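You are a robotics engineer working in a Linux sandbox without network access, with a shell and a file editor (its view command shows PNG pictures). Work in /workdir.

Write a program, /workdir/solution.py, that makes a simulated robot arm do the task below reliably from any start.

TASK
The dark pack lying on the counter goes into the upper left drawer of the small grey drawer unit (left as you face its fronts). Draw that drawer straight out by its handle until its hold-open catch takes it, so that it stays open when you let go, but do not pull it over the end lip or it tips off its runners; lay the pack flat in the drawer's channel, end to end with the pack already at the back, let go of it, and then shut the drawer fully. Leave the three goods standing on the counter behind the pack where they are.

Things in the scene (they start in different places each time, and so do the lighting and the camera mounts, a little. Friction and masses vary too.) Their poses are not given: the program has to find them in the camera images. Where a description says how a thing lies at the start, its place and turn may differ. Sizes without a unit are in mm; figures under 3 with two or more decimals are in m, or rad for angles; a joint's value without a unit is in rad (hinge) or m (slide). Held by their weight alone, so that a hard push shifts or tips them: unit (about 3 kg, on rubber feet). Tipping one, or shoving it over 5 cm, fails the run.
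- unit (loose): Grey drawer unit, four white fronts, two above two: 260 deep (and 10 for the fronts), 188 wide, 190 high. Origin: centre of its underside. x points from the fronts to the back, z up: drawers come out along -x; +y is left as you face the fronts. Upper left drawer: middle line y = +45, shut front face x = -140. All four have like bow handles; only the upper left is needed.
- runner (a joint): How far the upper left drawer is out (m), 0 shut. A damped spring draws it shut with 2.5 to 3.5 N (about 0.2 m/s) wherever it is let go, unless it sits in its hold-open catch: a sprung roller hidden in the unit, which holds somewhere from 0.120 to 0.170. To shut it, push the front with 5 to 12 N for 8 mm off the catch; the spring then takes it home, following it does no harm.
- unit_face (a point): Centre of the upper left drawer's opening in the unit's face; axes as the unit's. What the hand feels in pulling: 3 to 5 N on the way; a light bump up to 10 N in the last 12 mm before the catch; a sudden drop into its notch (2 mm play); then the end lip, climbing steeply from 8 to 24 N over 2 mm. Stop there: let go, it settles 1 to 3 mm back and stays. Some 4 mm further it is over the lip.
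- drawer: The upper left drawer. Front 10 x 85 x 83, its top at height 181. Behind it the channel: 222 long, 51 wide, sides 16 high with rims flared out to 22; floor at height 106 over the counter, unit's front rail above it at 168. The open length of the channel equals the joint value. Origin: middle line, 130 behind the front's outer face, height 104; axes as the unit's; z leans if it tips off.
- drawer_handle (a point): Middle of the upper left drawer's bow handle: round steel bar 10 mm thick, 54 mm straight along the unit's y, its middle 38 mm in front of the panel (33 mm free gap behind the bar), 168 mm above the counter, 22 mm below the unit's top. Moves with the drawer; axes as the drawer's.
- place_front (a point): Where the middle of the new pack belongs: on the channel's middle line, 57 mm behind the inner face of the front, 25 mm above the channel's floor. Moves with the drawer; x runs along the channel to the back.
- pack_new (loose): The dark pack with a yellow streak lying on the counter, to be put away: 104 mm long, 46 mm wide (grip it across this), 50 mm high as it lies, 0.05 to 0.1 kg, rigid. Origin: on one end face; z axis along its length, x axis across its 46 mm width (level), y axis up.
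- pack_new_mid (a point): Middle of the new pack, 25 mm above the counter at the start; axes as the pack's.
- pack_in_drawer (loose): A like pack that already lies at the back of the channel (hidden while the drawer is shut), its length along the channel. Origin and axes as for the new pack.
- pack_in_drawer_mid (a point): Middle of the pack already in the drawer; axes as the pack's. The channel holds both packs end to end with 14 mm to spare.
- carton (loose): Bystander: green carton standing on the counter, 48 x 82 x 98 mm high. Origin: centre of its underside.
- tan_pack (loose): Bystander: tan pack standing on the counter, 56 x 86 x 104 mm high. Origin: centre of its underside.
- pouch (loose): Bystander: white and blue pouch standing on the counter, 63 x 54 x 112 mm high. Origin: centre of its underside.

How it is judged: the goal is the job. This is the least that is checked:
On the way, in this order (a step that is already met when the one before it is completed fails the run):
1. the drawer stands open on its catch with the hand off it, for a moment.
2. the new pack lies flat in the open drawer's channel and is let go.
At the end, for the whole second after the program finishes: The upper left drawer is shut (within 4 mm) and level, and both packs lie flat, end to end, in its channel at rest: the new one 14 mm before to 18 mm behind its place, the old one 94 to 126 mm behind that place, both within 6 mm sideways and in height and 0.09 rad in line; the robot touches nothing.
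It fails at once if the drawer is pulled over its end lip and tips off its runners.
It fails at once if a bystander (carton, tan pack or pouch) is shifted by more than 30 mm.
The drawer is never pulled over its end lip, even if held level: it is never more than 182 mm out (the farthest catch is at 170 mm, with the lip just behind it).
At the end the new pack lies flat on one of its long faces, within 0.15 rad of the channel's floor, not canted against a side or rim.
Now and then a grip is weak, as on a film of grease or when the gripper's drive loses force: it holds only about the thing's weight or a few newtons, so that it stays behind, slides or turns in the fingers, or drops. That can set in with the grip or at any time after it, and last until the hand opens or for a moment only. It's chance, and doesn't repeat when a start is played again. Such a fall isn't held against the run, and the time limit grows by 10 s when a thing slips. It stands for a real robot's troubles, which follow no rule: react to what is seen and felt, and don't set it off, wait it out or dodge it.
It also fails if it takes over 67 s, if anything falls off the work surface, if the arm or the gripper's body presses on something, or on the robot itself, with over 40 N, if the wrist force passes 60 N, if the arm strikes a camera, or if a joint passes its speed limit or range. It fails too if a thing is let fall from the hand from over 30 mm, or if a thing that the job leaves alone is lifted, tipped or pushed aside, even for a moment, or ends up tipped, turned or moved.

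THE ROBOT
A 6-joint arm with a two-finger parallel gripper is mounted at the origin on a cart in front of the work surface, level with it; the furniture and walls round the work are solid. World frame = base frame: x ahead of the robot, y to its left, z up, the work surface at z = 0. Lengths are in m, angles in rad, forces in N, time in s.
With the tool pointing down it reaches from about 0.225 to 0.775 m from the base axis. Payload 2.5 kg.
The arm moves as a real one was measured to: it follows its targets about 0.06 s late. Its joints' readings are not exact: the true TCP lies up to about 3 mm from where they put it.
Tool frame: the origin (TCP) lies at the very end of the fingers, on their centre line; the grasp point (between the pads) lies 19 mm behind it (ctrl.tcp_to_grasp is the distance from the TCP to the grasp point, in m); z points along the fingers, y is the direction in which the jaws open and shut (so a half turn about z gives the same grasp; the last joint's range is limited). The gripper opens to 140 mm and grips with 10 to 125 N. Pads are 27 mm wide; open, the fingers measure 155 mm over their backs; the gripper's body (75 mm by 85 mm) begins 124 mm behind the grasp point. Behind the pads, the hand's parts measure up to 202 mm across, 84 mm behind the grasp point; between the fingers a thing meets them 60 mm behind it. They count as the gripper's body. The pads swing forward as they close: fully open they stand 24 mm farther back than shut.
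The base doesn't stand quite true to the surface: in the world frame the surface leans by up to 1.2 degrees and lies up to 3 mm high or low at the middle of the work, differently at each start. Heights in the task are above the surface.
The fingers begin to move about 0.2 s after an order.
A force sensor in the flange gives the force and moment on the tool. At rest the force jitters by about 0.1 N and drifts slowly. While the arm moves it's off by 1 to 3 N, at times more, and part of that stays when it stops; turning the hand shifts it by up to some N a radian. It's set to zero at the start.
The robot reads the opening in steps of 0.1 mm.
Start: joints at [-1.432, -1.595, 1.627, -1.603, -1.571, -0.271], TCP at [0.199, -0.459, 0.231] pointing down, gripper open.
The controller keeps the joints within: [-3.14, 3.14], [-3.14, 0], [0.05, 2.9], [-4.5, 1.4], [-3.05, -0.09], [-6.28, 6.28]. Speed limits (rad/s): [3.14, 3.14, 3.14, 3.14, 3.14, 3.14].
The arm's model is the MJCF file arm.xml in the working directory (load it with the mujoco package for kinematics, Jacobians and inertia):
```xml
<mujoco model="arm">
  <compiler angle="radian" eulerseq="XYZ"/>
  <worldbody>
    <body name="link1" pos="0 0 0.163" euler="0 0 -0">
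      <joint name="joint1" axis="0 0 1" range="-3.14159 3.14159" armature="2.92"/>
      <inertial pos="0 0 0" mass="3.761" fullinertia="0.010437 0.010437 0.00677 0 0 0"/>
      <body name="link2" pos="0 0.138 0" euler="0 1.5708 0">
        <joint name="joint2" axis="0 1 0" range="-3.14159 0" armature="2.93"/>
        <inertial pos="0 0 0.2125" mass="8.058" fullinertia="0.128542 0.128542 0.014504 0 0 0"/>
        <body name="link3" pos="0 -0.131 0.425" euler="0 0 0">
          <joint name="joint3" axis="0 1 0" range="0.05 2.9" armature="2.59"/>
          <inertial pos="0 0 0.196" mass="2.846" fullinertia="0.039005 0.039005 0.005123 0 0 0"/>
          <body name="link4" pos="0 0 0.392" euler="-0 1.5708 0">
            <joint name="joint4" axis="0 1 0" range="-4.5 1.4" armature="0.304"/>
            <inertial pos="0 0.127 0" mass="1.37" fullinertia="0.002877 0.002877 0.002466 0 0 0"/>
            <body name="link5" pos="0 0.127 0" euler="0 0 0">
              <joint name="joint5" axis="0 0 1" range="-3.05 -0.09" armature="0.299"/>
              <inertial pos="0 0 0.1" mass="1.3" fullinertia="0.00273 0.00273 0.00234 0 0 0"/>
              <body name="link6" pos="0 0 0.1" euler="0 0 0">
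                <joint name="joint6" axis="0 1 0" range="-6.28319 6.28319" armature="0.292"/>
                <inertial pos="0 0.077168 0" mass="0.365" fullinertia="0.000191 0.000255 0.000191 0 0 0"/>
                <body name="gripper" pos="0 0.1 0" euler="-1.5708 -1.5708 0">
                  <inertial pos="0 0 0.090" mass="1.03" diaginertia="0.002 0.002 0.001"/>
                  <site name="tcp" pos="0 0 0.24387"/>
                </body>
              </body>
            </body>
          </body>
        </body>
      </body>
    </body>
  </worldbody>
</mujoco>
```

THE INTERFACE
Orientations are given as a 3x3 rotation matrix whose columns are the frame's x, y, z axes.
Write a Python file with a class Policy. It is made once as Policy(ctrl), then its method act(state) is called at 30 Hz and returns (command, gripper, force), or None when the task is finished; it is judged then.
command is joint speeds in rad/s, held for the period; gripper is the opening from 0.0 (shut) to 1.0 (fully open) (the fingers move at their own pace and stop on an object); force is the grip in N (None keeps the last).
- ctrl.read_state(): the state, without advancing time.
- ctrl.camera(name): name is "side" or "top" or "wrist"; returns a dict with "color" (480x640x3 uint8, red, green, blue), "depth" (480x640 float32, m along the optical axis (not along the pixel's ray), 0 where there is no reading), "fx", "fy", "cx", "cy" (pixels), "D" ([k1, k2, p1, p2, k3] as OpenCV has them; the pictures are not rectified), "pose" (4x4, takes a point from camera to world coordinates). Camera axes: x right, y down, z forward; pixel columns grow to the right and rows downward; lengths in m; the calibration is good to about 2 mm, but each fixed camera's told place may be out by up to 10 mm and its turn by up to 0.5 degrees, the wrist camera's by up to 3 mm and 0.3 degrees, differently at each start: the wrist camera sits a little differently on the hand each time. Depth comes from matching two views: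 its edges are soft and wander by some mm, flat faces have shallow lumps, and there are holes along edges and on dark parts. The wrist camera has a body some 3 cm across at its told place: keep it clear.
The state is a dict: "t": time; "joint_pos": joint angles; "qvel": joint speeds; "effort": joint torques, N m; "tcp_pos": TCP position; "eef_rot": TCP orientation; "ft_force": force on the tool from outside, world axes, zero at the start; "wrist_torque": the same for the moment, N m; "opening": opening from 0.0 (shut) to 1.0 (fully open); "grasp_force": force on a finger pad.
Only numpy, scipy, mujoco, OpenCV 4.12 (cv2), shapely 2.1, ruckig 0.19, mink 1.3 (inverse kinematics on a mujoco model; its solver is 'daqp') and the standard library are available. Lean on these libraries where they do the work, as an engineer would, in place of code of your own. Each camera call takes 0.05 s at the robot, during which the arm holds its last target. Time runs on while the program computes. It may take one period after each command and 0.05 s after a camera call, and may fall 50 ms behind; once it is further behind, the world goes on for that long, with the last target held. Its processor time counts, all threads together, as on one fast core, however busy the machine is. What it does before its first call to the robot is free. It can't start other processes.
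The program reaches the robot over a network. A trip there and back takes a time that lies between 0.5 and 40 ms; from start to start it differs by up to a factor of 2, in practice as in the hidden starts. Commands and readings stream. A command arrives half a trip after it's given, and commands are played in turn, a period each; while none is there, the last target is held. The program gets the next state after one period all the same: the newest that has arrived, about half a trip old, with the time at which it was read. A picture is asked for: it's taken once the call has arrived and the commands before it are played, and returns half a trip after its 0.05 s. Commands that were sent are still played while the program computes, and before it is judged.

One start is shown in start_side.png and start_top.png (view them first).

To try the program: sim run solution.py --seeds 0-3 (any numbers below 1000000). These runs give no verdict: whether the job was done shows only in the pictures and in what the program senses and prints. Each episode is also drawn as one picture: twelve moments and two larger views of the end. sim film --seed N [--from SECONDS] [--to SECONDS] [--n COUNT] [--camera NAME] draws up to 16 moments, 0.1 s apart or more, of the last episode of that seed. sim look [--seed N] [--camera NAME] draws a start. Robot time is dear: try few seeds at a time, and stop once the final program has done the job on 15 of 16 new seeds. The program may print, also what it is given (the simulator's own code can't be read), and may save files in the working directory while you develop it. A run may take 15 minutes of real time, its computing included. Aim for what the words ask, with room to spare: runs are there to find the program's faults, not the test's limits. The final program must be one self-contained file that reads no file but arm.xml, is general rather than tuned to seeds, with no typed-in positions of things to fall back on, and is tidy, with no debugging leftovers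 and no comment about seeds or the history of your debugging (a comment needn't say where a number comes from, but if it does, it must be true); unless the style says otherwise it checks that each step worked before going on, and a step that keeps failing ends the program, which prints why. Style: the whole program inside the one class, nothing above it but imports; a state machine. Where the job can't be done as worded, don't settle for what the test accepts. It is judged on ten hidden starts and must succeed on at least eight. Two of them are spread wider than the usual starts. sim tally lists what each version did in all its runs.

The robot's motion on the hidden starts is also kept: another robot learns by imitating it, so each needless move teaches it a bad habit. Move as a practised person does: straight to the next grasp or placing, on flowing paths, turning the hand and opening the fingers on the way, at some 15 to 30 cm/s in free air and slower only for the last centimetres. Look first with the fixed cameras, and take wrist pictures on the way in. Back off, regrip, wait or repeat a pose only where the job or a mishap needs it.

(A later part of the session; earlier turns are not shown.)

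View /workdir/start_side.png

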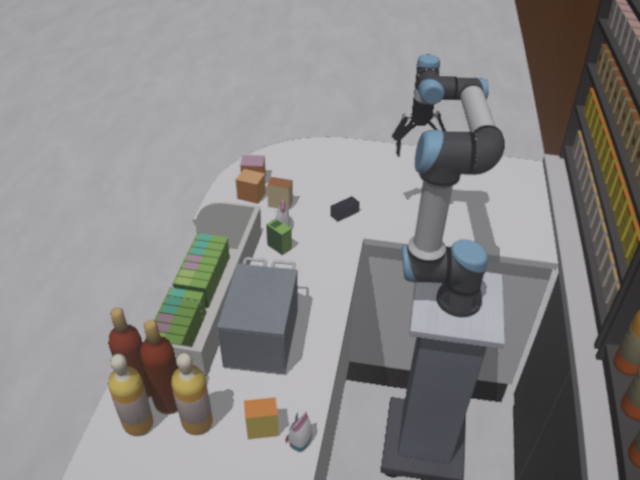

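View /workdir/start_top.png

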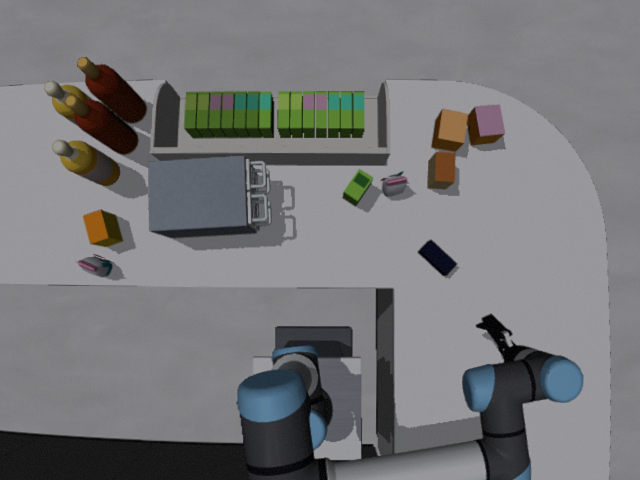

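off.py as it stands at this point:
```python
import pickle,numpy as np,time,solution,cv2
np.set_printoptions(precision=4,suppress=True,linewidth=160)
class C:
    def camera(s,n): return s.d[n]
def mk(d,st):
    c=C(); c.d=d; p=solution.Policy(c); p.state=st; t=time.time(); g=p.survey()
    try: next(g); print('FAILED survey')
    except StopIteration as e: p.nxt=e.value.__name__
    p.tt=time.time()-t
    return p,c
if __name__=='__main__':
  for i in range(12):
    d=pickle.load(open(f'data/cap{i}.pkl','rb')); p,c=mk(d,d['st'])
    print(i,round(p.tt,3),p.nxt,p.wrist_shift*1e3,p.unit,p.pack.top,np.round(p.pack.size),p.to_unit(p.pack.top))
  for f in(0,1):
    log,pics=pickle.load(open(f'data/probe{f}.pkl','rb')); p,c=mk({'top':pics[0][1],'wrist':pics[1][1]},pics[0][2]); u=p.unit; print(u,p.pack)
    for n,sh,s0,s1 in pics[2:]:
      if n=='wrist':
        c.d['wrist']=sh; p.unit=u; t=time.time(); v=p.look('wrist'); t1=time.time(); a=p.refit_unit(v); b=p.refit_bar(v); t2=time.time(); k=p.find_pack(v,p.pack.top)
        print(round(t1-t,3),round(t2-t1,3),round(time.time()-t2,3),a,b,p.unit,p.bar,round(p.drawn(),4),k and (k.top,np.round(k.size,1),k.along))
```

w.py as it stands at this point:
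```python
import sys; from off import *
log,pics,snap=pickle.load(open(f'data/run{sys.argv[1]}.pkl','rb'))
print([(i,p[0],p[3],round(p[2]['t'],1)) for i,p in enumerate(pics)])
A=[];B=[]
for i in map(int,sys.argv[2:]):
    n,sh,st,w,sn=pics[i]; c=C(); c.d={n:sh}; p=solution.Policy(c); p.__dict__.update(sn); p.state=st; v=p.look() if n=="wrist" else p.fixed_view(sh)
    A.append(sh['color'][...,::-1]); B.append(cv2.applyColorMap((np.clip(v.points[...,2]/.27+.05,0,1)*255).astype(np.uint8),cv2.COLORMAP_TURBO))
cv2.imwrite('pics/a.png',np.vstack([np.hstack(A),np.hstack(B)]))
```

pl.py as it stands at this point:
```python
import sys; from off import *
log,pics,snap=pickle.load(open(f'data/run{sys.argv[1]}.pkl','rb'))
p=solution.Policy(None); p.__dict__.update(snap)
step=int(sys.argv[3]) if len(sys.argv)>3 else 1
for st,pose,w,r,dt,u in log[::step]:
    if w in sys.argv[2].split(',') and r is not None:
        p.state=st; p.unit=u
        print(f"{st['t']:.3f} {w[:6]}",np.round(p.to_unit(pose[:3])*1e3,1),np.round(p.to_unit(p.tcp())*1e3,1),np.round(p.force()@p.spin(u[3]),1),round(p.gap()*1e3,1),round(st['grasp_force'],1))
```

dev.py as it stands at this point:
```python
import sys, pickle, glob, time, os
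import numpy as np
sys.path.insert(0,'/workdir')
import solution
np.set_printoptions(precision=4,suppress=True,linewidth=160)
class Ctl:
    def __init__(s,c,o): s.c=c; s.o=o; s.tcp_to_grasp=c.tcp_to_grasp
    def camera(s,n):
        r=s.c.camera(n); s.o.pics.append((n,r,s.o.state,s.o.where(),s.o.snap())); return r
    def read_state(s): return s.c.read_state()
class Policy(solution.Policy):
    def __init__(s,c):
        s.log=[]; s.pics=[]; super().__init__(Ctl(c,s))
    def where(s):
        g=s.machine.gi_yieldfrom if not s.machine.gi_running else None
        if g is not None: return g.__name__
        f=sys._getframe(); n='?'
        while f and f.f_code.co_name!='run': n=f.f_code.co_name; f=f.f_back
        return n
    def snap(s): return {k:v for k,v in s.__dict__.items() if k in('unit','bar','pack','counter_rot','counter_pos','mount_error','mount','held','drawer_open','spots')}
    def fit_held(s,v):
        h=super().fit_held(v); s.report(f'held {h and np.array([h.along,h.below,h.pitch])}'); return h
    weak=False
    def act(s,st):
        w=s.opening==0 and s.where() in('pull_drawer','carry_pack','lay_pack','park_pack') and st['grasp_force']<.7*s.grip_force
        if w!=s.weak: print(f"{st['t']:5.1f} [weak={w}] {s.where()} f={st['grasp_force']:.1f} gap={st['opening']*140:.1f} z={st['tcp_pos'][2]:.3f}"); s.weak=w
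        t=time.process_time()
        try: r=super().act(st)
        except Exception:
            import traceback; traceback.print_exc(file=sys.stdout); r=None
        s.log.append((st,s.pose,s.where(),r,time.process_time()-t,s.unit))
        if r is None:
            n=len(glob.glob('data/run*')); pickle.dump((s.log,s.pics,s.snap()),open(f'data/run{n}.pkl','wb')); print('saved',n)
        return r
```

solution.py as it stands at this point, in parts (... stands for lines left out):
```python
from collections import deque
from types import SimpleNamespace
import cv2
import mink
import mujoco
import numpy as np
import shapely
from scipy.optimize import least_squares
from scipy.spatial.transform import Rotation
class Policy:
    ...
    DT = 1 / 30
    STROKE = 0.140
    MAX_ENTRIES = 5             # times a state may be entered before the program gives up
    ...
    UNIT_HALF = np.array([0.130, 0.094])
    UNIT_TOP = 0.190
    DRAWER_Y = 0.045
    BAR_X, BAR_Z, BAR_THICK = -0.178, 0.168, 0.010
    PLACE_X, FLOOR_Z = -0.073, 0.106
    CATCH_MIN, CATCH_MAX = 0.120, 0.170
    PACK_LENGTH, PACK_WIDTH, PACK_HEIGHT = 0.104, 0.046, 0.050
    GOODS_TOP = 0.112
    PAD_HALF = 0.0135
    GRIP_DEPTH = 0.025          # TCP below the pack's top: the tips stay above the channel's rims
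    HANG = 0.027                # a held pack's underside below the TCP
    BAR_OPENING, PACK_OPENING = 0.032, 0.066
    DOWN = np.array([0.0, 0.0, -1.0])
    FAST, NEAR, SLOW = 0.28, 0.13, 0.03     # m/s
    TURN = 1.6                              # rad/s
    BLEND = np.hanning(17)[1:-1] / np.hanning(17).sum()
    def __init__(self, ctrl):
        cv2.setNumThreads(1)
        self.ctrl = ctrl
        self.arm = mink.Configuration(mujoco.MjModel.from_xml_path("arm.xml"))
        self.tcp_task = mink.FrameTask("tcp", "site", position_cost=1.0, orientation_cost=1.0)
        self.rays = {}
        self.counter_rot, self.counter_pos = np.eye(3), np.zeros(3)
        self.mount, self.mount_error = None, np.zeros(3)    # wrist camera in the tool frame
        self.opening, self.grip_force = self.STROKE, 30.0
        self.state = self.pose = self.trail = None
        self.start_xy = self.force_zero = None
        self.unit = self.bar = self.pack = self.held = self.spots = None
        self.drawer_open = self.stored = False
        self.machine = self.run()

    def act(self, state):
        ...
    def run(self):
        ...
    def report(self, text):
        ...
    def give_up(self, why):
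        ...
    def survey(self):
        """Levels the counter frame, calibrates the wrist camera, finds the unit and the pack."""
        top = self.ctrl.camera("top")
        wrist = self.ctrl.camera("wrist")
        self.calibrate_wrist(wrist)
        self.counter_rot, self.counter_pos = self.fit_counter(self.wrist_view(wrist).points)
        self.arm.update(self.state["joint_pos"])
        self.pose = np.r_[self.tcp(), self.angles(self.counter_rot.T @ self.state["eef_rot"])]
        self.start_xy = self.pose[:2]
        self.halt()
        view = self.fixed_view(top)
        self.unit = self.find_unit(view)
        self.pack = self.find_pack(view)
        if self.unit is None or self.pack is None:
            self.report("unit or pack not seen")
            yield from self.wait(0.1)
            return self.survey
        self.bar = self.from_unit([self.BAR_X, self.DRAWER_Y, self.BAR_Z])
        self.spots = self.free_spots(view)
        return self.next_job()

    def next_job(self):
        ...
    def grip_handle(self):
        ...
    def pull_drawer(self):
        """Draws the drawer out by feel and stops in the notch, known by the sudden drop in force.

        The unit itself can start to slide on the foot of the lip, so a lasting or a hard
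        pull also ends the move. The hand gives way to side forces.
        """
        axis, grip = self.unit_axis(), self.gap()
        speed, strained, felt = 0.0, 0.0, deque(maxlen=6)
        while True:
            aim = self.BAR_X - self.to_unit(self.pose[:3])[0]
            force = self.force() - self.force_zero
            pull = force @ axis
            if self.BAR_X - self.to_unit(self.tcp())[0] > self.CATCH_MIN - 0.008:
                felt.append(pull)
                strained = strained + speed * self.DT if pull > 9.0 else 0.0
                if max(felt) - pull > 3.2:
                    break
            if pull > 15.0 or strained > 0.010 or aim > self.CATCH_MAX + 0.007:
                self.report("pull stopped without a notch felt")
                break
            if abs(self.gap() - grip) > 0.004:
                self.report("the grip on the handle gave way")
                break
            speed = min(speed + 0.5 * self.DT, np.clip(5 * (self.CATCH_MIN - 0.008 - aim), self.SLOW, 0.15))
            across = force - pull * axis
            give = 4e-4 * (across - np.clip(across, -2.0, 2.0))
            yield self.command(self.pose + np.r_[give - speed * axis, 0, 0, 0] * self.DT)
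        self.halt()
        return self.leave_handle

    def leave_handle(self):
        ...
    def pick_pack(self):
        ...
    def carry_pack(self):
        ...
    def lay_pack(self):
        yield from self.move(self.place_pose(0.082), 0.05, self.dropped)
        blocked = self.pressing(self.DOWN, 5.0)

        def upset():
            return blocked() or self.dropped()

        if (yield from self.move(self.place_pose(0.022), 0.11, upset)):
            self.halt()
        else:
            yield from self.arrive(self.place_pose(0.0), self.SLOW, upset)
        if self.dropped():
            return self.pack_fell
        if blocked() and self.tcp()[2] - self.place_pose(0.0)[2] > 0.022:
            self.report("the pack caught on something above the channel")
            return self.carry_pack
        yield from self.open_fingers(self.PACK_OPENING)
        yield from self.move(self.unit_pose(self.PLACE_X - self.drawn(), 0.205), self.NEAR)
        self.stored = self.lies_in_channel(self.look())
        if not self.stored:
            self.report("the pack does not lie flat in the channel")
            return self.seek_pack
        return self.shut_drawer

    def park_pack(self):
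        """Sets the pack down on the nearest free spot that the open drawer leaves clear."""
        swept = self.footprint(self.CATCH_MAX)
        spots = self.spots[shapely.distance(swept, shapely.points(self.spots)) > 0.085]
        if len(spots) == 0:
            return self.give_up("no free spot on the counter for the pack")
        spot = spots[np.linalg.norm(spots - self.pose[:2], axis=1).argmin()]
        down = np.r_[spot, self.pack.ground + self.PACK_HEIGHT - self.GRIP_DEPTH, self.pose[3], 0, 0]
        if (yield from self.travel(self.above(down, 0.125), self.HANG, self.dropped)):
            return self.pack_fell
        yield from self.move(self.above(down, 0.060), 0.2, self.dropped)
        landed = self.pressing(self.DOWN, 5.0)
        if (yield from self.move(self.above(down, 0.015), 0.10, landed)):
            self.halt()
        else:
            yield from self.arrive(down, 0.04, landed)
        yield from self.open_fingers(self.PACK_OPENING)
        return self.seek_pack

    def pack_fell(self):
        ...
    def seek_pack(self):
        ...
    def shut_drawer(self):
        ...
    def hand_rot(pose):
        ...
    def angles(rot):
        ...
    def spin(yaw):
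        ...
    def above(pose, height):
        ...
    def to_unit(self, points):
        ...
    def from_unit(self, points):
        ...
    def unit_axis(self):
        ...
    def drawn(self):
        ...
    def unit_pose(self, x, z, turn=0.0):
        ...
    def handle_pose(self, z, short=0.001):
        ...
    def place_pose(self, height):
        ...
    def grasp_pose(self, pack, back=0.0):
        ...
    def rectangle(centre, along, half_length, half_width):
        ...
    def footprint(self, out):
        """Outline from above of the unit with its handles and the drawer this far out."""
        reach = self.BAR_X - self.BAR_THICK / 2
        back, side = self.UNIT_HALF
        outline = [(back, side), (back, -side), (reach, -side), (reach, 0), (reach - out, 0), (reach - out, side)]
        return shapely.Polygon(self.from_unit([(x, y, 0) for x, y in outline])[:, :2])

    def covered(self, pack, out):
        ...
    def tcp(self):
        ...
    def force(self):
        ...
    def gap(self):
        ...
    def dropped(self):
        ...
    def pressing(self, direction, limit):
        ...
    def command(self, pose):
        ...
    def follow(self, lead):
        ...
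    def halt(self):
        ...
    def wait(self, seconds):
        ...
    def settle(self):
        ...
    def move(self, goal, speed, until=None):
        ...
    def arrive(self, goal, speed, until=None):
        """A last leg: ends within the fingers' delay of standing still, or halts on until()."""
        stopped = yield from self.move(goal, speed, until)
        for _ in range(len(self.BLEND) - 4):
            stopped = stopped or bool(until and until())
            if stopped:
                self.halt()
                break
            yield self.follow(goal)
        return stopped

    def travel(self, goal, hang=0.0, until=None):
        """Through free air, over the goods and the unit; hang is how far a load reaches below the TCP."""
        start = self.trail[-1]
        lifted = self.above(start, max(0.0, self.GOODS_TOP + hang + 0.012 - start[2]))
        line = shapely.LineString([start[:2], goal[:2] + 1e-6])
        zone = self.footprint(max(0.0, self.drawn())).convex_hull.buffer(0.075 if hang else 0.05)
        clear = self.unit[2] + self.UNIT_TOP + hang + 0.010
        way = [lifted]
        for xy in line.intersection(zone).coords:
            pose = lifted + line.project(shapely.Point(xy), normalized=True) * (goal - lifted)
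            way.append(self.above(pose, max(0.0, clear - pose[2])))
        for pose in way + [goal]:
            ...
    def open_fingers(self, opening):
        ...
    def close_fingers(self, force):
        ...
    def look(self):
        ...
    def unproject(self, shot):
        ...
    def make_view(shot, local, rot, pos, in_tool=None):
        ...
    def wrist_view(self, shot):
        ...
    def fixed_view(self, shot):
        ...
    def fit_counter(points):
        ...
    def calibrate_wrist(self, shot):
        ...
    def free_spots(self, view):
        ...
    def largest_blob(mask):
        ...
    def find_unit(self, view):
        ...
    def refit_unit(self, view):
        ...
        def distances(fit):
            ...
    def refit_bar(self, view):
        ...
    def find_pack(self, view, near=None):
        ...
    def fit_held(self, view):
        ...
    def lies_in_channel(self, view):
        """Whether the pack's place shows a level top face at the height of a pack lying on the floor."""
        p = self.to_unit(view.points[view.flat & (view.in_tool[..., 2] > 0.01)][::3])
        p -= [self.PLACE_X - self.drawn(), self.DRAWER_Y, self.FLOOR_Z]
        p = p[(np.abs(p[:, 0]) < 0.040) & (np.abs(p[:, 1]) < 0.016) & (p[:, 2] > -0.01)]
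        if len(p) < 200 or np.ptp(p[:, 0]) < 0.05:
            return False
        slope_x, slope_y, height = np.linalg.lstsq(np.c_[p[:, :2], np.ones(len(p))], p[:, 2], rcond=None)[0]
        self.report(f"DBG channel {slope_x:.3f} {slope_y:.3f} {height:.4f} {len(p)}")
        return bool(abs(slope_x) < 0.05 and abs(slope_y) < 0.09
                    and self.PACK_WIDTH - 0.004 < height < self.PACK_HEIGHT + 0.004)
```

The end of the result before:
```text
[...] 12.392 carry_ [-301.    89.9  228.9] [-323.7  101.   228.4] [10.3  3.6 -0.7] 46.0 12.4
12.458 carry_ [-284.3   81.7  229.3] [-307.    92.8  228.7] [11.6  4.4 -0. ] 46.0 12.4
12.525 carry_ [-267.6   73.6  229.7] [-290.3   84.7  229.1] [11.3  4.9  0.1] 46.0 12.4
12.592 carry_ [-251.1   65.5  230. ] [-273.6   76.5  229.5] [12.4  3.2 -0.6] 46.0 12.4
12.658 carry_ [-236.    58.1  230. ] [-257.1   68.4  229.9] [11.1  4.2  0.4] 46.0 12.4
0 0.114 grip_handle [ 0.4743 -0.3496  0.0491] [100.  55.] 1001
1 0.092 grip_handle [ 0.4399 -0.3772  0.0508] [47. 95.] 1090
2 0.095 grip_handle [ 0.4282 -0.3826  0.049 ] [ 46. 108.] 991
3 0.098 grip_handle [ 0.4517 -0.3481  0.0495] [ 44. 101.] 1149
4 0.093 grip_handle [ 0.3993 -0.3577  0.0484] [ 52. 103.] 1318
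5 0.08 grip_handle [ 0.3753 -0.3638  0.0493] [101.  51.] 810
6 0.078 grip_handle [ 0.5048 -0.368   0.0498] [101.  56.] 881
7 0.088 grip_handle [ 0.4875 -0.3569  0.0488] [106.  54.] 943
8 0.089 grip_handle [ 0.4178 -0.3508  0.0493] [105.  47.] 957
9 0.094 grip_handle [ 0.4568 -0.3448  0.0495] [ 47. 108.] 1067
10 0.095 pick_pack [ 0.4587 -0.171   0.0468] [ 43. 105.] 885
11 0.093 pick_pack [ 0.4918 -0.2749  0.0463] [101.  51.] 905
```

```bash
cd /workdir; python - <<'E'
s=open('solution.py').read()
s=s.replace('''        self.calibrate_wrist(wrist)
''','''        self.counter_rot, self.counter_pos = np.eye(3), np.zeros(3)
        self.calibrate_wrist(wrist)
''').replace('''        self.counter_rot, self.counter_pos = np.eye(3), np.zeros(3)
        self.mount,''','''        self.counter_rot = self.counter_pos = None
        self.mount,''')
open('solution.py','w').write(s)
E
sim run dev.py --seeds 10-15 | grep -v drawn
```

```text
seed 10: ran (24.87 s, 0.07 s of it while the program computed)
  peaks (forces smoothed over 0.04 s; joint_speed as a share of its limit): {'wrist_N': 21.53, 'joint_speed': 0.43}
  printed:
      4.0 [weak=True] park_pack f=17.3 gap=45.8 z=0.101
      4.2 [weak=False] park_pack f=47.2 gap=44.4 z=0.139
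     13.5 s  drawer on its catch, 144 mm out
     18.0 s  held [0.0006 0.0006 0.0036]
     20.6 s  DBG channel -0.001 0.012 0.0502 2084
     23.4 s  done: pack in the channel, drawer shut
    saved 7
seed 11: ran (17.57 s, 0.06 s of it while the program computed)
  peaks (forces smoothed over 0.04 s; joint_speed as a share of its limit): {'wrist_N': 8.82, 'joint_speed': 0.43}
  printed:
      6.1 s  drawer on its catch, 127 mm out
     10.8 s  held [ 0.0003 -0.0001  0.0013]
     13.4 s  DBG channel 0.001 -0.002 0.0497 2062
     16.1 s  done: pack in the channel, drawer shut
    saved 5
seed 12: ran (18.75 s, 0.07 s of it while the program computed)
  peaks (forces smoothed over 0.04 s; joint_speed as a share of its limit): {'wrist_N': 8.73, 'joint_speed': 0.42}
  printed:
      6.7 s  drawer on its catch, 137 mm out
     11.9 s  held [ 0.0002 -0.0005  0.0058]
     14.6 s  DBG channel 0.000 0.005 0.0505 1433
     17.3 s  done: pack in the channel, drawer shut
    saved 4
seed 13: ran (24.07 s, 0.07 s of it while the program computed)
  peaks (forces smoothed over 0.04 s; joint_speed as a share of its limit): {'wrist_N': 8.35, 'joint_speed': 0.62}
  printed:
      3.8 [weak=True] park_pack f=20.3 gap=45.7 z=0.026
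      5.8 [weak=False] park_pack f=16.4 gap=45.8 z=0.023
     12.7 s  drawer on its catch, 124 mm out
     17.3 s  held [-0.0008  0.0001 -0.0047]
     19.9 s  DBG channel 0.008 0.006 0.0492 2052
     22.6 s  done: pack in the channel, drawer shut
    saved 6
seed 14: ran (19.12 s, 0.05 s of it while the program computed)
  peaks (forces smoothed over 0.04 s; joint_speed as a share of its limit): {'wrist_N': 8.03, 'joint_speed': 0.28}
  printed:
      7.7 s  drawer on its catch, 151 mm out
     12.2 s  held [-0.0002  0.0004  0.0054]
     14.9 s  DBG channel 0.004 0.013 0.0499 2086
     17.7 s  done: pack in the channel, drawer shut
    saved 8
seed 15: ran (18.8 s, 0.06 s of it while the program computed)
  peaks (forces smoothed over 0.04 s; joint_speed as a share of its limit): {'wrist_N': 8.87, 'joint_speed': 0.28}
  printed:
      7.1 s  drawer on its catch, 148 mm out
     11.9 s  held [ 0.0014 -0.0006  0.0082]
     14.5 s  DBG channel 0.001 0.002 0.0510 251
     17.4 s  done: pack in the channel, drawer shut
    saved 9
6 run
```

```bash
cd /workdir; cat > pk.py <<'E'
import sys; from off import *
for r in sys.argv[1:]:
    log,pics,snap=pickle.load(open(f'data/run{r}.pkl','rb')); p=solution.Policy(None); p.__dict__.update(pics[2][4])
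    print(r,'pack',p.to_unit(p.pack.top),p.pack.along@p.spin(p.unit[3]))
    F=np.array([l[0]['ft_force'] for l in log]); o={}
    for i in range(12,len(log)):
        d=np.linalg.norm(F[i]-np.median(F[i-12:i],axis=0)); w=log[i][2]
        if d>o.get(w,(0,))[0]: o[w]=(round(d,1),round(log[i][0]['t'],2))
    print('  ',{k:(float(a),b) for k,(a,b) in o.items()})
E
python pk.py 4 5 6 7 8 9; python w.py 9 4 5 6;  python pl.py 7 park_pack,pick_pack 2 | head -90
```

View /workdir/pics/a.png

```text
4 pack [-0.6027  0.0288  0.048 ] [ 0.7507 -0.6607  0.    ]
   {'grip_handle': (3.7, 3.66), 'pull_drawer': (5.7, 3.92), 'leave_handle': (6.6, 5.89), 'pick_pack': (11.2, 9.53), 'carry_pack': (3.6, 11.39), 'lay_pack': (9.5, 13.82), 'shut_drawer': (3.9, 16.1), 'settle': (0.5, 17.3), '<module>': (0.3, 17.45)}
5 pack [-0.4361 -0.0522  0.0495] [0.6242 0.7813 0.    ]
   {'grip_handle': (14.6, 3.38), 'pull_drawer': (5.7, 3.67), 'leave_handle': (6.7, 5.47), 'pick_pack': (9.7, 8.48), 'carry_pack': (3.3, 8.55), 'lay_pack': (1.2, 11.43), 'shut_drawer': (4.6, 14.98), 'settle': (1.1, 16.12), '<module>': (0.8, 16.27)}
6 pack [-0.4071 -0.0247  0.0487] [ 0.9812 -0.1931  0.    ]
   {'pick_pack': (12.3, 15.39), 'park_pack': (3.8, 4.42), 'seek_pack': (2.3, 7.25), 'grip_handle': (12.7, 10.08), 'pull_drawer': (4.8, 10.28), 'leave_handle': (6.2, 12.05), 'carry_pack': (3.1, 16.02), 'lay_pack': (1.8, 17.34), 'shut_drawer': (5.5, 21.49), 'settle': (1.0, 22.71), '<module>': (0.9, 22.77)}
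7 pack [-0.2682  0.0468  0.0468] [0.5727 0.8198 0.    ]
   {'pick_pack': (13.1, 3.38), 'park_pack': (24.4, 5.95), 'seek_pack': (18.3, 6.28), 'grip_handle': (12.9, 10.16), 'pull_drawer': (5.3, 10.36), 'leave_handle': (6.1, 12.86), 'carry_pack': (4.0, 17.43), 'lay_pack': (4.1, 19.98), 'shut_drawer': (6.2, 22.16), 'settle': (0.9, 23.43), '<module>': (0.5, 23.57)}
8 pack [-0.4975  0.1113  0.0496] [ 0.261  -0.9653  0.    ]
   {'grip_handle': (3.3, 2.58), 'pull_drawer': (5.9, 4.5), 'leave_handle': (5.7, 6.9), 'pick_pack': (11.8, 10.21), 'carry_pack': (3.9, 10.28), 'lay_pack': (1.8, 14.56), 'shut_drawer': (4.2, 16.41), 'settle': (0.6, 17.68), '<module>': (0.6, 17.82)}
9 pack [-0.511  -0.1026  0.0493] [-0.1446  0.9895  0.    ]
   {'grip_handle': (9.5, 3.74), 'pull_drawer': (5.2, 4.04), 'leave_handle': (4.8, 6.54), 'pick_pack': (8.7, 9.84), 'carry_pack': (3.6, 11.38), 'lay_pack': (8.4, 13.83), 'shut_drawer': (3.4, 16.08), 'settle': (1.0, 17.43), '<module>': (1.1, 17.5)}
[(0, 'top', 'survey', 0.0), (1, 'wrist', 'survey', 0.0), (2, 'wrist', 'grip_handle', 2.3), (3, 'wrist', 'leave_handle', 7.1), (4, 'wrist', 'pick_pack', 8.4), (5, 'wrist', 'carry_pack', 11.9), (6, 'wrist', 'lay_pack', 14.5), (7, 'wrist', 'shut_drawer', 17.4)]
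0.000 pick_p [-586.7  265.7  229.6] [-586.7  265.7  229.7] [0. 0. 0.] 140.1 0.0
0.233 pick_p [-586.   265.2  229.5] [-586.7  265.7  229.7] [-0.1 -0.1  0.1] 140.1 0.0
0.300 pick_p [-583.5  263.5  229. ] [-586.3  265.4  229.6] [-0.5  0.7  0.1] 140.1 0.0
0.367 pick_p [-577.8  259.6  227.9] [-584.5  264.2  229.2] [-1.7  1.4  0.2] 140.1 0.0
0.433 pick_p [-568.3  253.1  226. ] [-580.   261.1  228.3] [-0.9  1.4 -0.1] 126.0 0.0
0.500 pick_p [-555.7  244.4  223.5] [-572.   255.6  226.6] [-1.5  0.5  1.6] 109.3 0.0
0.567 pick_p [-541.2  234.4  220.7] [-560.5  247.7  224.4] [-1.3  1.5 -0.9] 92.7 0.0
0.633 pick_p [-526.   224.   217.7] [-546.6  238.1  221.7] [-0.9  0.1 -0.4] 76.0 0.0
0.700 pick_p [-510.9  213.6  214.7] [-531.6  227.8  218.8] [-0.1 -1.2 -1. ] 66.3 0.0
0.767 pick_p [-495.7  203.2  211.7] [-516.4  217.3  215.8] [-0.5  0.3 -1.2] 66.0 0.0
0.833 pick_p [-480.5  192.7  208.7] [-501.2  206.9  212.8] [-0.2  0.7 -1.1] 66.0 0.0
0.900 pick_p [-465.4  182.3  205.7] [-486.1  196.4  209.8] [ 0.2  0.6 -0.3] 66.0 0.0
0.967 pick_p [-450.2  171.9  202.7] [-470.9  186.   206.9] [-0.1 -0.7 -1. ] 66.0 0.0
1.033 pick_p [-435.   161.5  199.7] [-455.7  175.6  203.9] [-1.2 -0.8 -1.4] 66.0 0.0
1.100 pick_p [-419.9  151.   196.7] [-440.6  165.2  200.9] [-0.7 -0.7 -0.6] 66.0 0.0
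1.167 pick_p [-404.7  140.6  193.8] [-425.4  154.7  197.9] [-2.3  0.1  1.4] 66.0 0.0
1.233 pick_p [-389.5  130.2  190.8] [-410.2  144.3  194.9] [-0.7 -0.3 -1. ] 66.0 0.0
1.300 pick_p [-374.4  119.8  187.8] [-395.1  133.9  191.9] [-0.4 -1.4  0.8] 66.0 0.0
1.367 pick_p [-359.2  109.3  184.8] [-379.9  123.5  188.9] [-0.8  0.7  1.9] 66.0 0.0
1.433 pick_p [-344.    98.9  181.8] [-364.7  113.   185.9] [-2.2  1.1  0.8] 66.0 0.0
1.500 pick_p [-328.9   88.5  178.8] [-349.6  102.6  182.9] [-1.1 -0.5 -0. ] 66.0 0.0
1.567 pick_p [-313.7   78.1  175.8] [-334.4   92.2  179.9] [-1.3  0.2 -0.8] 66.0 0.0
1.633 pick_p [-299.2   68.1  172.6] [-319.3   81.8  176.9] [-1.3  0.4 -0.5] 66.0 0.0
1.700 pick_p [-286.6   59.4  168.7] [-304.5   71.6  173.8] [-0.9 -1.   1.5] 66.0 0.0
1.767 pick_p [-277.1   52.9  163.8] [-291.1   62.4  170.2] [0.2 0.4 0.8] 66.0 0.0
1.833 pick_p [-271.4   49.   157.6] [-280.5   55.1  165.7] [-0.3 -0.5  0. ] 66.0 0.0
1.900 pick_p [-268.9   47.2  150.2] [-273.3   50.2  159.9] [ 1.3 -0.6 -0.2] 66.0 0.0
2.017 pick_p [-268.2   46.9  142.2] [-268.6   47.5  150.2] [-0.4  0.7  0.2] 66.0 0.0
2.083 pick_p [-268.2   47.2  133.7] [-268.4   46.7  145.1] [-0.2 -0.5  0.5] 66.0 0.0
2.150 pick_p [-268.1   48.2  124.4] [-268.2   46.9  136.9] [-0.7 -1.2  0.7] 66.0 0.0
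2.217 pick_p [-268.1   49.9  114.2] [-268.2   47.7  127.9] [-1.9 -1.3  0.2] 66.0 0.0
2.283 pick_p [-268.    52.1  102.9] [-268.2   49.2  118. ] [-1.3 -0.1  0.1] 66.0 0.0
2.350 pick_p [-268.    54.1   90.7] [-268.1   51.2  107.1] [-1.4 -0.9  0.1] 66.0 0.0
2.417 pick_p [-267.9   55.5   78.1] [-268.1   53.3   95.1] [-1.5 -0.2 -0.3] 66.0 0.0
2.483 pick_p [-267.9   56.2   66.3] [-268.    55.    82.7] [-1.2 -0.9  1.2] 66.0 0.0
2.550 pick_p [-267.9   56.3   56. ] [-267.9   56.    70.6] [-1.2 -0.4  1. ] 66.0 0.0
2.617 pick_p [-267.9   56.3   47.6] [-267.9   56.4   59.7] [-1.6 -0.8 -0.4] 66.0 0.0
2.683 pick_p [-267.9   56.3   40.8] [-267.9   56.5   50.5] [-1.1 -0.1 -1.2] 66.0 0.0
2.750 pick_p [-267.9   56.3   35.1] [-267.9   56.5   43.1] [-1.4 -0.1 -1.4] 66.0 0.0
2.817 pick_p [-267.9   56.3   30.1] [-267.9   56.4   37.1] [-0.9  0.1 -1.2] 66.0 0.0
2.883 pick_p [-267.9   56.3   26.1] [-267.9   56.4   31.8] [-0.9 -0.   0.1] 66.0 0.0
2.950 pick_p [-267.9   56.3   23.4] [-267.9   56.4   27.5] [-0.5 -0.  -0.5] 66.0 0.0
3.017 pick_p [-267.9   56.3   21.9] [-267.9   56.4   24.3] [-0.8 -0.4 -0.1] 66.0 0.0
3.083 pick_p [-267.9   56.3   21.4] [-267.9   56.4   22.4] [-1.1 -0.3 -0.4] 66.0 0.0
3.150 pick_p [-267.9   56.3   21.4] [-267.9   56.4   21.5] [-1.4  0.3  0.2] 66.0 0.0
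3.217 pick_p [-267.9   56.3   21.4] [-267.9   56.4   21.3] [-1.2  0.2  0.4] 66.0 0.0
3.283 pick_p [-267.9   56.3   21.4] [-267.9   56.4   21.4] [-1.2 -0.1  0.4] 66.0 0.0
3.350 pick_p [-267.9   56.3   21.4] [-267.9   56.3   21.4] [-1.3 -0.2  0.3] 51.9 0.0
3.417 pick_p [-267.9   56.3   21.4] [-268.    56.1   21.6] [-1.2 -0.1  2.3] 44.8 41.1
3.483 park_p [-267.9   56.3   21.6] [-268.1   56.1   21.6] [-1.1 -0.2  3.8] 44.8 41.2
3.550 park_p [-267.9   56.3   23.3] [-268.    56.3   21.7] [-1.  -0.1 -0.1] 44.8 40.9
3.617 park_p [-267.9   56.3   28.2] [-267.9   56.5   22.6] [-0.9 -0.3 -1.3] 44.8 40.9
3.683 park_p [-267.9   56.3   37.5] [-267.8   56.7   26.1] [-1.6 -0.2 -1.2] 44.8 40.9
3.750 park_p [-267.9   56.3   51.1] [-267.8   56.8   33.7] [-2.1 -0.9 -0.8] 44.8 40.9
3.817 park_p [-267.9   56.3   67.9] [-267.8   56.7   45.7] [-2.2 -0.5 -0.8] 44.8 40.9
3.883 park_p [-267.9   56.3   86.2] [-267.8   56.6   61.4] [-1.6  0.3 -1.1] 44.8 40.9
3.950 park_p [-268.2   56.3  104.4] [-267.9   56.4   79.3] [-0.7 -0.8 -0.3] 44.8 40.9
4.017 park_p [-269.9   56.2  121.2] [-268.1   56.3   97.7] [-1.   0.6 -0.8] 45.8 17.3
4.083 park_p [-274.7   55.8  134.7] [-269.3   56.1  115.2] [ 0.8  0.3 -0.1] 46.3 5.5
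4.150 park_p [-283.9   55.1  143.7] [-273.    55.7  130.1] [0.9 0.2 0.9] 46.3 4.9
4.217 park_p [-297.5   54.1  148.2] [-280.5   55.   140.9] [1.7 0.6 1.2] 44.4 47.2
4.283 park_p [-314.1   52.9  149.5] [-292.4   54.1  147.1] [0.5 0.5 0.8] 44.4 47.2
4.350 park_p [-332.3   51.5  149.3] [-307.9   53.   149.5] [-0.2  0.7 -0.8] 44.4 47.2
4.417 park_p [-350.6   50.1  148.8] [-325.6   51.7  149.7] [-1.4 -0.3 -0.3] 44.4 47.2
4.483 park_p [-369.    48.7  148.3] [-343.9   50.5  149.1] [-1.8  1.3 -0.7] 44.4 47.2
4.550 park_p [-387.3   47.3  147.8] [-362.3   49.1  148.5] [-2.   0.2 -0.3] 44.4 47.2
4.617 park_p [-404.9   46.   146.8] [-380.7   47.8  148. ] [-2.1 -0.9 -1.1] 44.4 47.2
4.683 park_p [-420.3   44.8  144.2] [-398.6   46.4  147.2] [-2.3  0.6 -0.8] 44.4 47.2
4.750 park_p [-431.7   44.   139. ] [-414.9   45.2  145.2] [-2.2 -0.2  0.1] 44.4 47.2
4.817 park_p [-438.6   43.4  130.7] [-427.9   44.2  141. ] [-2.5 -1.   0.9] 44.4 47.2
4.883 park_p [-441.7   43.2  119.8] [-436.5   43.6  133.8] [-1.4  0.3  0.1] 44.4 47.2
4.950 park_p [-442.5   43.1  107.6] [-441.    43.2  123.9] [-1.6 -0.7 -0.1] 44.4 47.2
5.017 park_p [-442.5   43.1   95.8] [-442.5   43.1  112.1] [-2.1  0.7 -0.4] 44.4 47.2
5.083 park_p [-442.5   43.1   85.2] [-442.6   43.2  100. ] [-1.6 -0.5 -1.4] 44.4 47.2
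5.150 park_p [-442.5   43.1   76.3] [-442.5   43.3   88.9] [-2.2  1.4 -1.4] 44.4 47.2
5.217 park_p [-442.5   43.1   68.8] [-442.4   43.3   79.3] [-1.4 -0.1 -1. ] 44.4 47.2
5.283 park_p [-442.5   43.1   62.1] [-442.4   43.3   71.3] [-2.   0.3 -0.8] 44.4 47.2
5.350 park_p [-442.5   43.1   55.7] [-442.4   43.2   64.4] [-1.4 -0.3 -1.1] 44.4 47.2
5.417 park_p [-442.5   43.1   49.4] [-442.5   43.2   57.9] [-1.  -0.8 -1.7] 44.4 47.2
5.483 park_p [-442.5   43.1   43.6] [-442.5   43.2   51.6] [-1.1 -0.1 -0.6] 44.4 47.2
5.550 park_p [-442.5   43.1   38.5] [-442.5   43.2   45.6] [-1.3  0.5 -1.3] 44.4 47.2
5.617 park_p [-442.5   43.1   34.4] [-442.5   43.2   40.3] [-1.1  0.3 -0.8] 44.4 47.2
5.683 park_p [-442.5   43.1   31.1] [-442.4   43.2   35.8] [-1.5 -0.1 -0.8] 44.4 47.2
5.750 park_p [-442.5   43.1   28.2] [-442.4   43.2   32.1] [-1.3 -0.1 -0.8] 44.4 47.2
5.817 park_p [-442.5   43.1   25.7] [-442.5   43.2   29.2] [-1.4  0.2 -0.8] 44.4 47.2
5.883 park_p [-442.5   43.1   24.7] [-442.6   43.1   26.7] [ 1.7  2.6 14.3] 44.4 48.7
5.950 park_p [-442.5   43.1   24.7] [-443.3   42.4   26.2] [ 2.5  3.2 23.2] 44.4 49.4
6.017 park_p [-442.5   43.1   24.7] [-443.4   42.2   26.3] [ 2.1  2.8 20.3] 44.4 49.2
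6.083 park_p [-442.5   43.1   24.7] [-443.4   42.2   26.3] [ 1.8  2.8 19.3] 44.4 49.1
13.458 pick_p [-328.3   45.1  202.8] [-326.8   45.2  192. ] [-2.6 -1.5  0.3] 32.0 0.0
```

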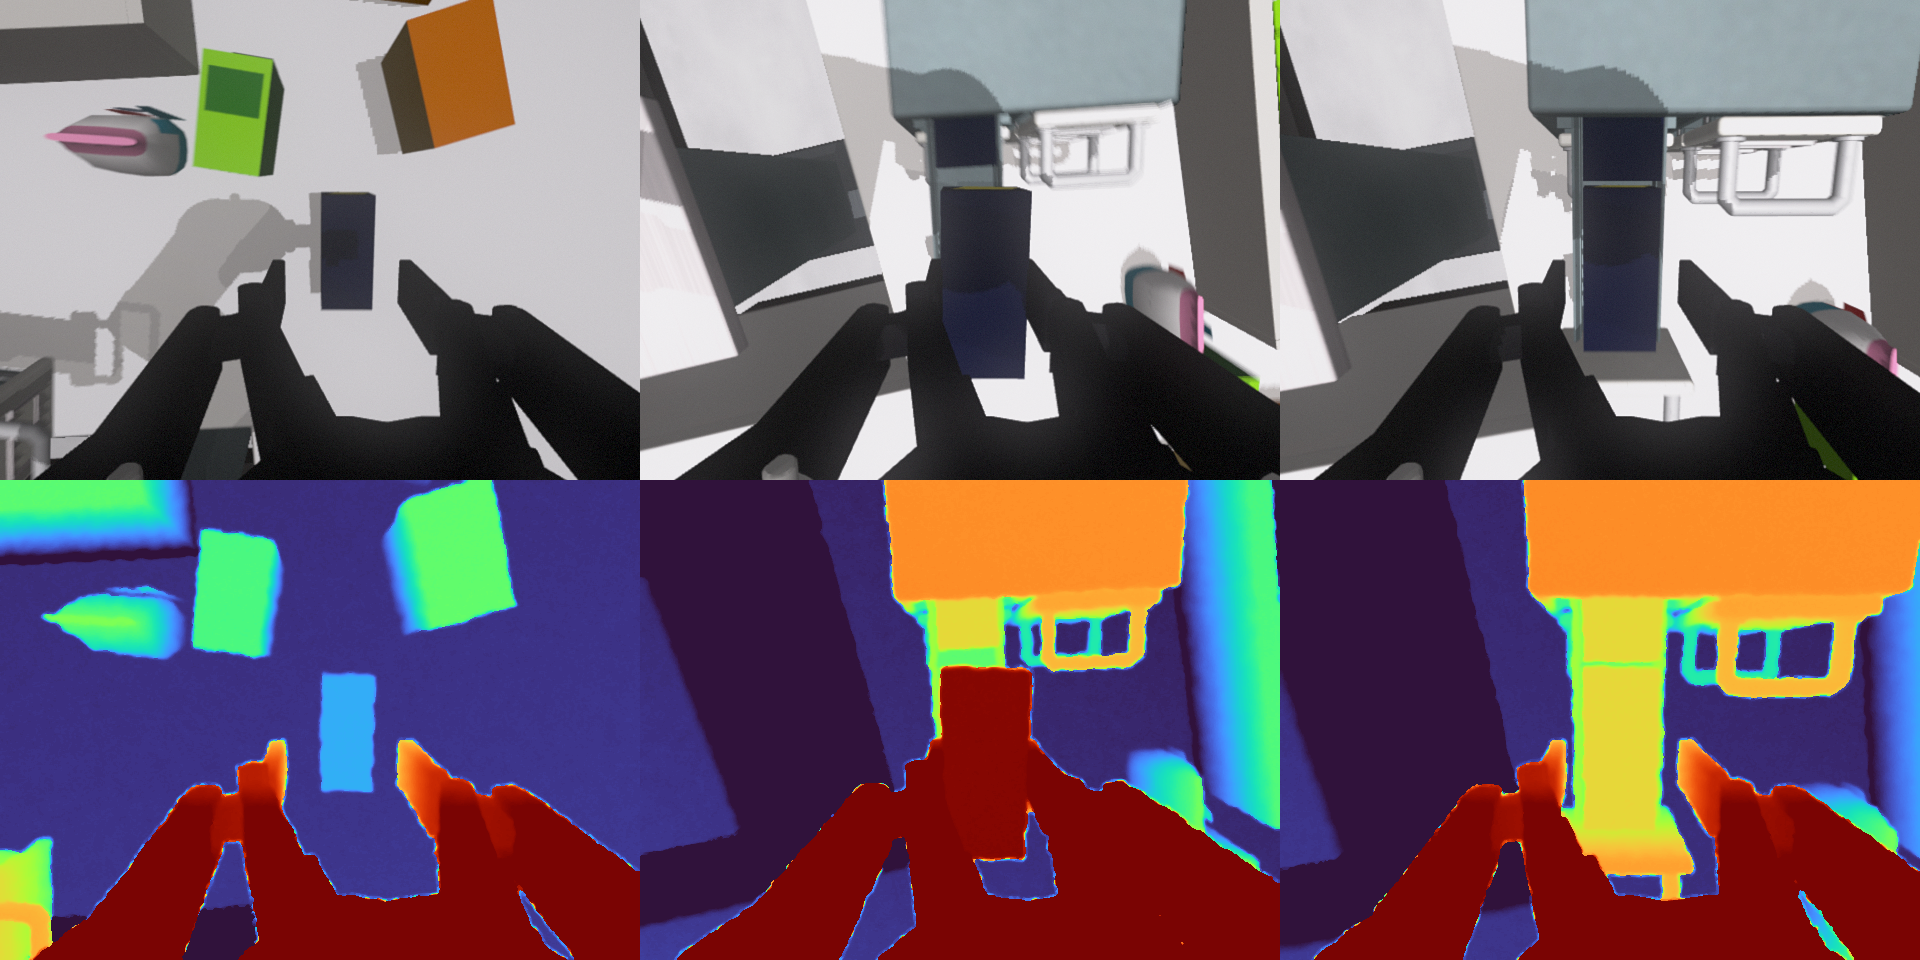

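```bash
cd /workdir; python - <<'E'
s=open('solution.py').read()
def rep(a,b):
    global s
    assert a in s,a
    s=s.replace(a,b)
rep("view.flat & (view.in_tool[..., 2] > 0.01)][::3]","view.flat & (view.in_tool[..., 2] > -0.05)][::3]")
rep('''        if (yield from self.move(self.place_pose(0.022), 0.11, upset)):
            self.halt()
        else:
            yield from self.arrive(self.place_pose(0.0), self.SLOW, upset)
        if self.dropped():
            return self.pack_fell
        if blocked() and self.tcp()[2] - self.place_pose(0.0)[2] > 0.022:
''','''        down = self.place_pose(0.0005)
        stopped = yield from self.lower(down, upset)
        if self.dropped():
            return self.pack_fell
        if stopped and self.pose[2] - down[2] > self.GRIP_DEPTH:
''')
rep('''        yield from self.move(self.above(down, 0.060), 0.2, self.dropped)
        landed = self.pressing(self.DOWN, 5.0)
        if (yield from self.move(self.above(down, 0.015), 0.10, landed)):
            self.halt()
        else:
            yield from self.arrive(down, 0.04, landed)
        yield from self.open_fingers(self.PACK_OPENING)
        return self.seek_pack
''','''        yield from self.move(self.above(down, 0.080), 0.2, self.dropped)
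        yield from self.lower(down, self.pressing(self.DOWN, 5.0))
        yield from self.open_fingers(self.PACK_OPENING)
        yield from self.move(self.above(down, 0.11), 0.2)
        self.pack.top = down[:3] + [0, 0, self.GRIP_DEPTH]
        self.pack.along, self.pack.normal = self.hand_rot(down)[:, 0], -self.DOWN
        return self.next_job()
''')
rep('''            if stopped:
                self.halt()
                break
            yield self.follow(goal)
        return stopped
''','''            if stopped:
                yield from self.recoil()
                break
            yield self.follow(goal)
        return stopped

    def recoil(self):
        """Stops at once, taking back the part of the move that the arm has yet to make."""
        yield self.command(np.r_[self.tcp(), self.pose[3:]])
        self.halt()

    def lower(self, goal, until):
        """Sets the pack down; slowly over the stretch in which one that slid in the fingers would land."""
        if (yield from self.move(self.above(goal, self.GRIP_DEPTH + 0.005), self.NEAR, until)):
            yield from self.recoil()
            return True
        return (yield from self.arrive(goal, 0.035, until))
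''')
rep('''14.0))):
            self.halt()''','''14.0))):
            yield from self.recoil()''')
rep('''        outline = [(back, side), (back, -side), (reach, -side), (reach, 0), (reach - out, 0), (reach - out, side)]
''','''        outline = [(back, side), (back, -side), (reach, -side), (reach, 0.002),
                   (reach - out, 0.008), (reach - out, 0.082), (-back - out, 0.088)]
''')
open('solution.py','w').write(s)
d=open('dev.py').read()
d=d.replace("n=len(glob.glob('data/run*')); pickle.dump((s.log,s.pics,s.snap()),open(f'data/run{n}.pkl','wb'))","""n=0
            while True:
                try: f=open(f'data/run{n}.pkl','xb'); break
                except FileExistsError: n+=1
            pickle.dump((s.log,s.pics,s.snap()),f); f.close()""")
open('dev.py','w').write(d)
E
cat > drop.py <<'E'
import sys; sys.path.insert(0,'/workdir')
import dev, numpy as np
class Policy(dev.Policy):
    n=0; when=None
    def act(s,st):
        r=super().act(st)
        if r is not None and s.where() in('carry_pack','lay_pack') or 0<s.n and s.when is not None and s.when<=s.n<s.when+6:
            if s.when is None: s.when=int(abs(s.unit[0])*1e6)%55+8
            s.n+=1
            if s.n==s.when: print(f"{st['t']:.1f} FORCED DROP at",s.to_unit(s.tcp()))
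            if s.when<=s.n<s.when+3: r=(r[0],.36,r[2])
        return r
    def seek_pack(s):
        r=yield from super().seek_pack()
        s.report(f'seek -> {r and r.__name__} {s.to_unit(s.pack.top)} n={s.pack.normal} {np.round(s.pack.size)}'); return r
E
sim run drop.py --seeds 20-27 | grep -v drawn
```

```text
seed 20: ran (28.82 s, 0.12 s of it while the program computed)
  peaks (forces smoothed over 0.04 s; joint_speed as a share of its limit): {'wrist_N': 8.47, 'joint_speed': 0.28}
  printed:
      7.3 s  drawer on its catch, 141 mm out
    10.7 FORCED DROP at [-0.5546  0.1955  0.0769]
     10.9 [weak=True] carry_pack f=0.0 gap=49.4 z=0.136
     11.0 s  the pack slipped out of the fingers
     11.1 [weak=False] pack_fell f=0.0 gap=28.0 z=0.165
     11.9 s  seek -> pick_pack [-0.205   0.0344  0.1134] n=[0. 0. 1.] [ 66. 110.]
     14.9 s  missed the pack
     16.3 s  DBG channel -0.005 0.007 0.0004 985
     16.3 s  seek -> pick_pack [-0.5607  0.1892  0.0538] n=[0. 0. 1.] [106.  54.]
     21.9 s  held [ 0.0003 -0.0002  0.0073]
     24.6 s  DBG channel -0.004 0.009 0.0512 2104
     27.3 s  done: pack in the channel, drawer shut
    saved 13
seed 21: ran (22.87 s, 0.07 s of it while the program computed)
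  peaks (forces smoothed over 0.04 s; joint_speed as a share of its limit): {'wrist_N': 8.26, 'joint_speed': 0.37}
  printed:
      7.3 s  drawer on its catch, 151 mm out
    10.8 FORCED DROP at [-0.5347 -0.0048  0.1492]
     11.1 [weak=True] carry_pack f=0.0 gap=49.4 z=0.187
     11.2 s  the pack slipped out of the fingers
     11.2 [weak=False] pack_fell f=0.0 gap=28.0 z=0.208
     11.9 s  DBG channel 0.003 0.001 0.0008 1172
     11.9 s  seek -> pick_pack [-0.4307  0.0135  0.0508] n=[0. 0. 1.] [104.  48.]
     15.9 s  held [0.0006 0.0002 0.0012]
     18.6 s  DBG channel 0.005 0.002 0.0495 2107
     21.4 s  done: pack in the channel, drawer shut
    saved 12
seed 22: ran (17.06 s, 0.05 s of it while the program computed)
  peaks (forces smoothed over 0.04 s; joint_speed as a share of its limit): {'wrist_N': 8.83, 'joint_speed': 0.36}
  printed:
      7.1 s  drawer on its catch, 143 mm out
    11.7 FORCED DROP at [-0.286   0.0729  0.2324]
     12.0 [weak=True] carry_pack f=0.0 gap=49.4 z=0.230
     12.0 s  held [0.0028 0.0327 0.0798]
     12.2 s  the pack slipped out of the fingers
     12.2 [weak=False] pack_fell f=0.0 gap=15.5 z=0.227
     12.8 s  DBG channel 0.007 0.006 0.0494 1322
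     12.8 s  seek -> shut_drawer [-0.5359  0.1758  0.0506] n=[0. 0. 1.] [ 47. 106.]
     15.6 s  done: pack in the channel, drawer shut
    saved 10
seed 23: ran (24.03 s, 0.06 s of it while the program computed)
  peaks (forces smoothed over 0.04 s; joint_speed as a share of its limit): {'wrist_N': 8.61, 'joint_speed': 0.26}
  printed:
      7.5 s  drawer on its catch, 152 mm out
    10.9 FORCED DROP at [-0.6626 -0.0393  0.0462]
     11.2 [weak=True] carry_pack f=0.0 gap=49.3 z=0.106
     11.3 s  the pack slipped out of the fingers
     11.3 [weak=False] pack_fell f=0.0 gap=28.0 z=0.145
     12.2 s  seek -> pick_pack [-0.691  -0.0335  0.0537] n=[0. 0. 1.] [ 50. 103.]
     17.1 s  held [ 0.     -0.0002  0.0025]
     19.7 s  DBG channel -0.002 0.001 0.0507 2081
     22.6 s  done: pack in the channel, drawer shut
    saved 11
seed 24: stopped at 14.71 s: the arm or the gripper's body pressed on something with over 40 N (14.71 s, 0.07 s of it while the program computed)
  peaks (forces smoothed over 0.04 s; joint_speed as a share of its limit): {'wrist_N': 72.84, 'joint_speed': 0.83}
  printed:
      7.4 s  drawer on its catch, 149 mm out
    11.5 FORCED DROP at [-0.4824  0.0404  0.1949]
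     11.7 [weak=True] carry_pack f=0.0 gap=49.4 z=0.213
     11.8 s  the pack slipped out of the fingers
     11.9 [weak=False] pack_fell f=0.0 gap=28.0 z=0.223
     12.5 s  DBG channel 0.007 0.008 -0.0002 1160
     12.5 s  seek -> pick_pack [-0.1733  0.4702  0.2203] n=[ 0.2321 -0.5375  0.8107] [57. 95.]
seed 25: ran (45.24 s, 0.07 s of it while the program computed)
  peaks (forces smoothed over 0.04 s; joint_speed as a share of its limit): {'wrist_N': 8.23, 'joint_speed': 0.62}
  printed:
     11.6 s  drawer on its catch, 121 mm out
    15.1 FORCED DROP at [-0.3999  0.0782  0.2016]
     15.3 [weak=True] carry_pack f=0.0 gap=49.4 z=0.228
     15.5 s  the pack slipped out of the fingers
     15.5 [weak=False] pack_fell f=0.0 gap=28.0 z=0.231
     16.1 s  DBG channel -0.008 -0.049 -0.0000 1036
     17.9 s  seek -> pick_pack [-0.1896  0.0358  0.1102] n=[0. 0. 1.] [116.  66.]
     21.2 s  missed the pack
     22.6 s  DBG channel 0.006 0.008 -0.0005 992
     22.6 s  seek -> shut_drawer [-0.195   0.0444  0.1056] n=[0. 0. 1.] [113.  51.]
     25.8 s  pack not seen from the hand
     28.4 s  seek -> grip_handle [-0.4362  0.0689  0.0458] n=[0.2927 0.5514 0.7812] [ 55. 113.]
     33.9 s  drawer on its catch, 121 mm out
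     38.4 s  held [ 0.0077 -0.0001  0.0047]
     41.1 s  DBG channel 0.005 0.001 0.0503 2103
     43.8 s  done: pack in the channel, drawer shut
    saved 15
seed 26: ran (40.14 s, 0.06 s of it while the program computed)
  peaks (forces smoothed over 0.04 s; joint_speed as a share of its limit): {'wrist_N': 8.99, 'joint_speed': 0.57}
  printed:
      7.3 s  drawer on its catch, 160 mm out
    11.4 FORCED DROP at [-0.3235  0.0944  0.231 ]
     11.7 [weak=True] carry_pack f=0.0 gap=49.4 z=0.231
     11.8 s  the pack slipped out of the fingers
     11.8 [weak=False] pack_fell f=0.0 gap=28.0 z=0.232
     12.6 s  DBG channel -0.000 0.007 0.0003 984
     12.6 s  seek -> shut_drawer [-0.2632 -0.0454  0.0719] n=[-0.2737  0.5882  0.761 ] [ 48. 108.]
     28.3 s  drawer on its catch, 159 mm out
     33.2 s  held [-0.0004  0.0003  0.0049]
     35.8 s  DBG channel 0.000 0.009 0.0507 2072
     38.7 s  done: pack in the channel, drawer shut
    saved 14
seed 27: stopped at 21.45 s: the force at the wrist passed 60 N (21.45 s, 0.07 s of it while the program computed)
  peaks (forces smoothed over 0.04 s; joint_speed as a share of its limit): {'wrist_N': 68.62, 'joint_speed': 0.84}
  printed:
      7.8 s  drawer on its catch, 165 mm out
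     10.9 [weak=True] carry_pack f=12.0 gap=46.1 z=0.024
     11.2 s  the pack slipped out of the fingers
     11.2 [weak=False] pack_fell f=0.0 gap=25.4 z=0.060
     12.3 s  seek -> pick_pack [-0.5659  0.0478  0.0511] n=[0. 0. 1.] [104.  46.]
    15.8 FORCED DROP at [-0.4281  0.046   0.2204]
     16.0 [weak=True] carry_pack f=0.0 gap=49.4 z=0.228
     16.2 s  the pack slipped out of the fingers
     16.2 [weak=False] pack_fell f=0.0 gap=28.0 z=0.231
     16.8 s  DBG channel 0.002 0.001 0.0003 986
     16.8 s  seek -> pick_pack [-0.1326  0.4584  0.2501] n=[ 0.2659 -0.1044  0.9583] [99. 49.]
     18.9 s  pack not seen from the hand
     19.3 s  seek -> pick_pack [-0.2552  0.9823  0.093 ] n=[0.4882 0.0313 0.8722] [ 35. 104.]
8 run
```

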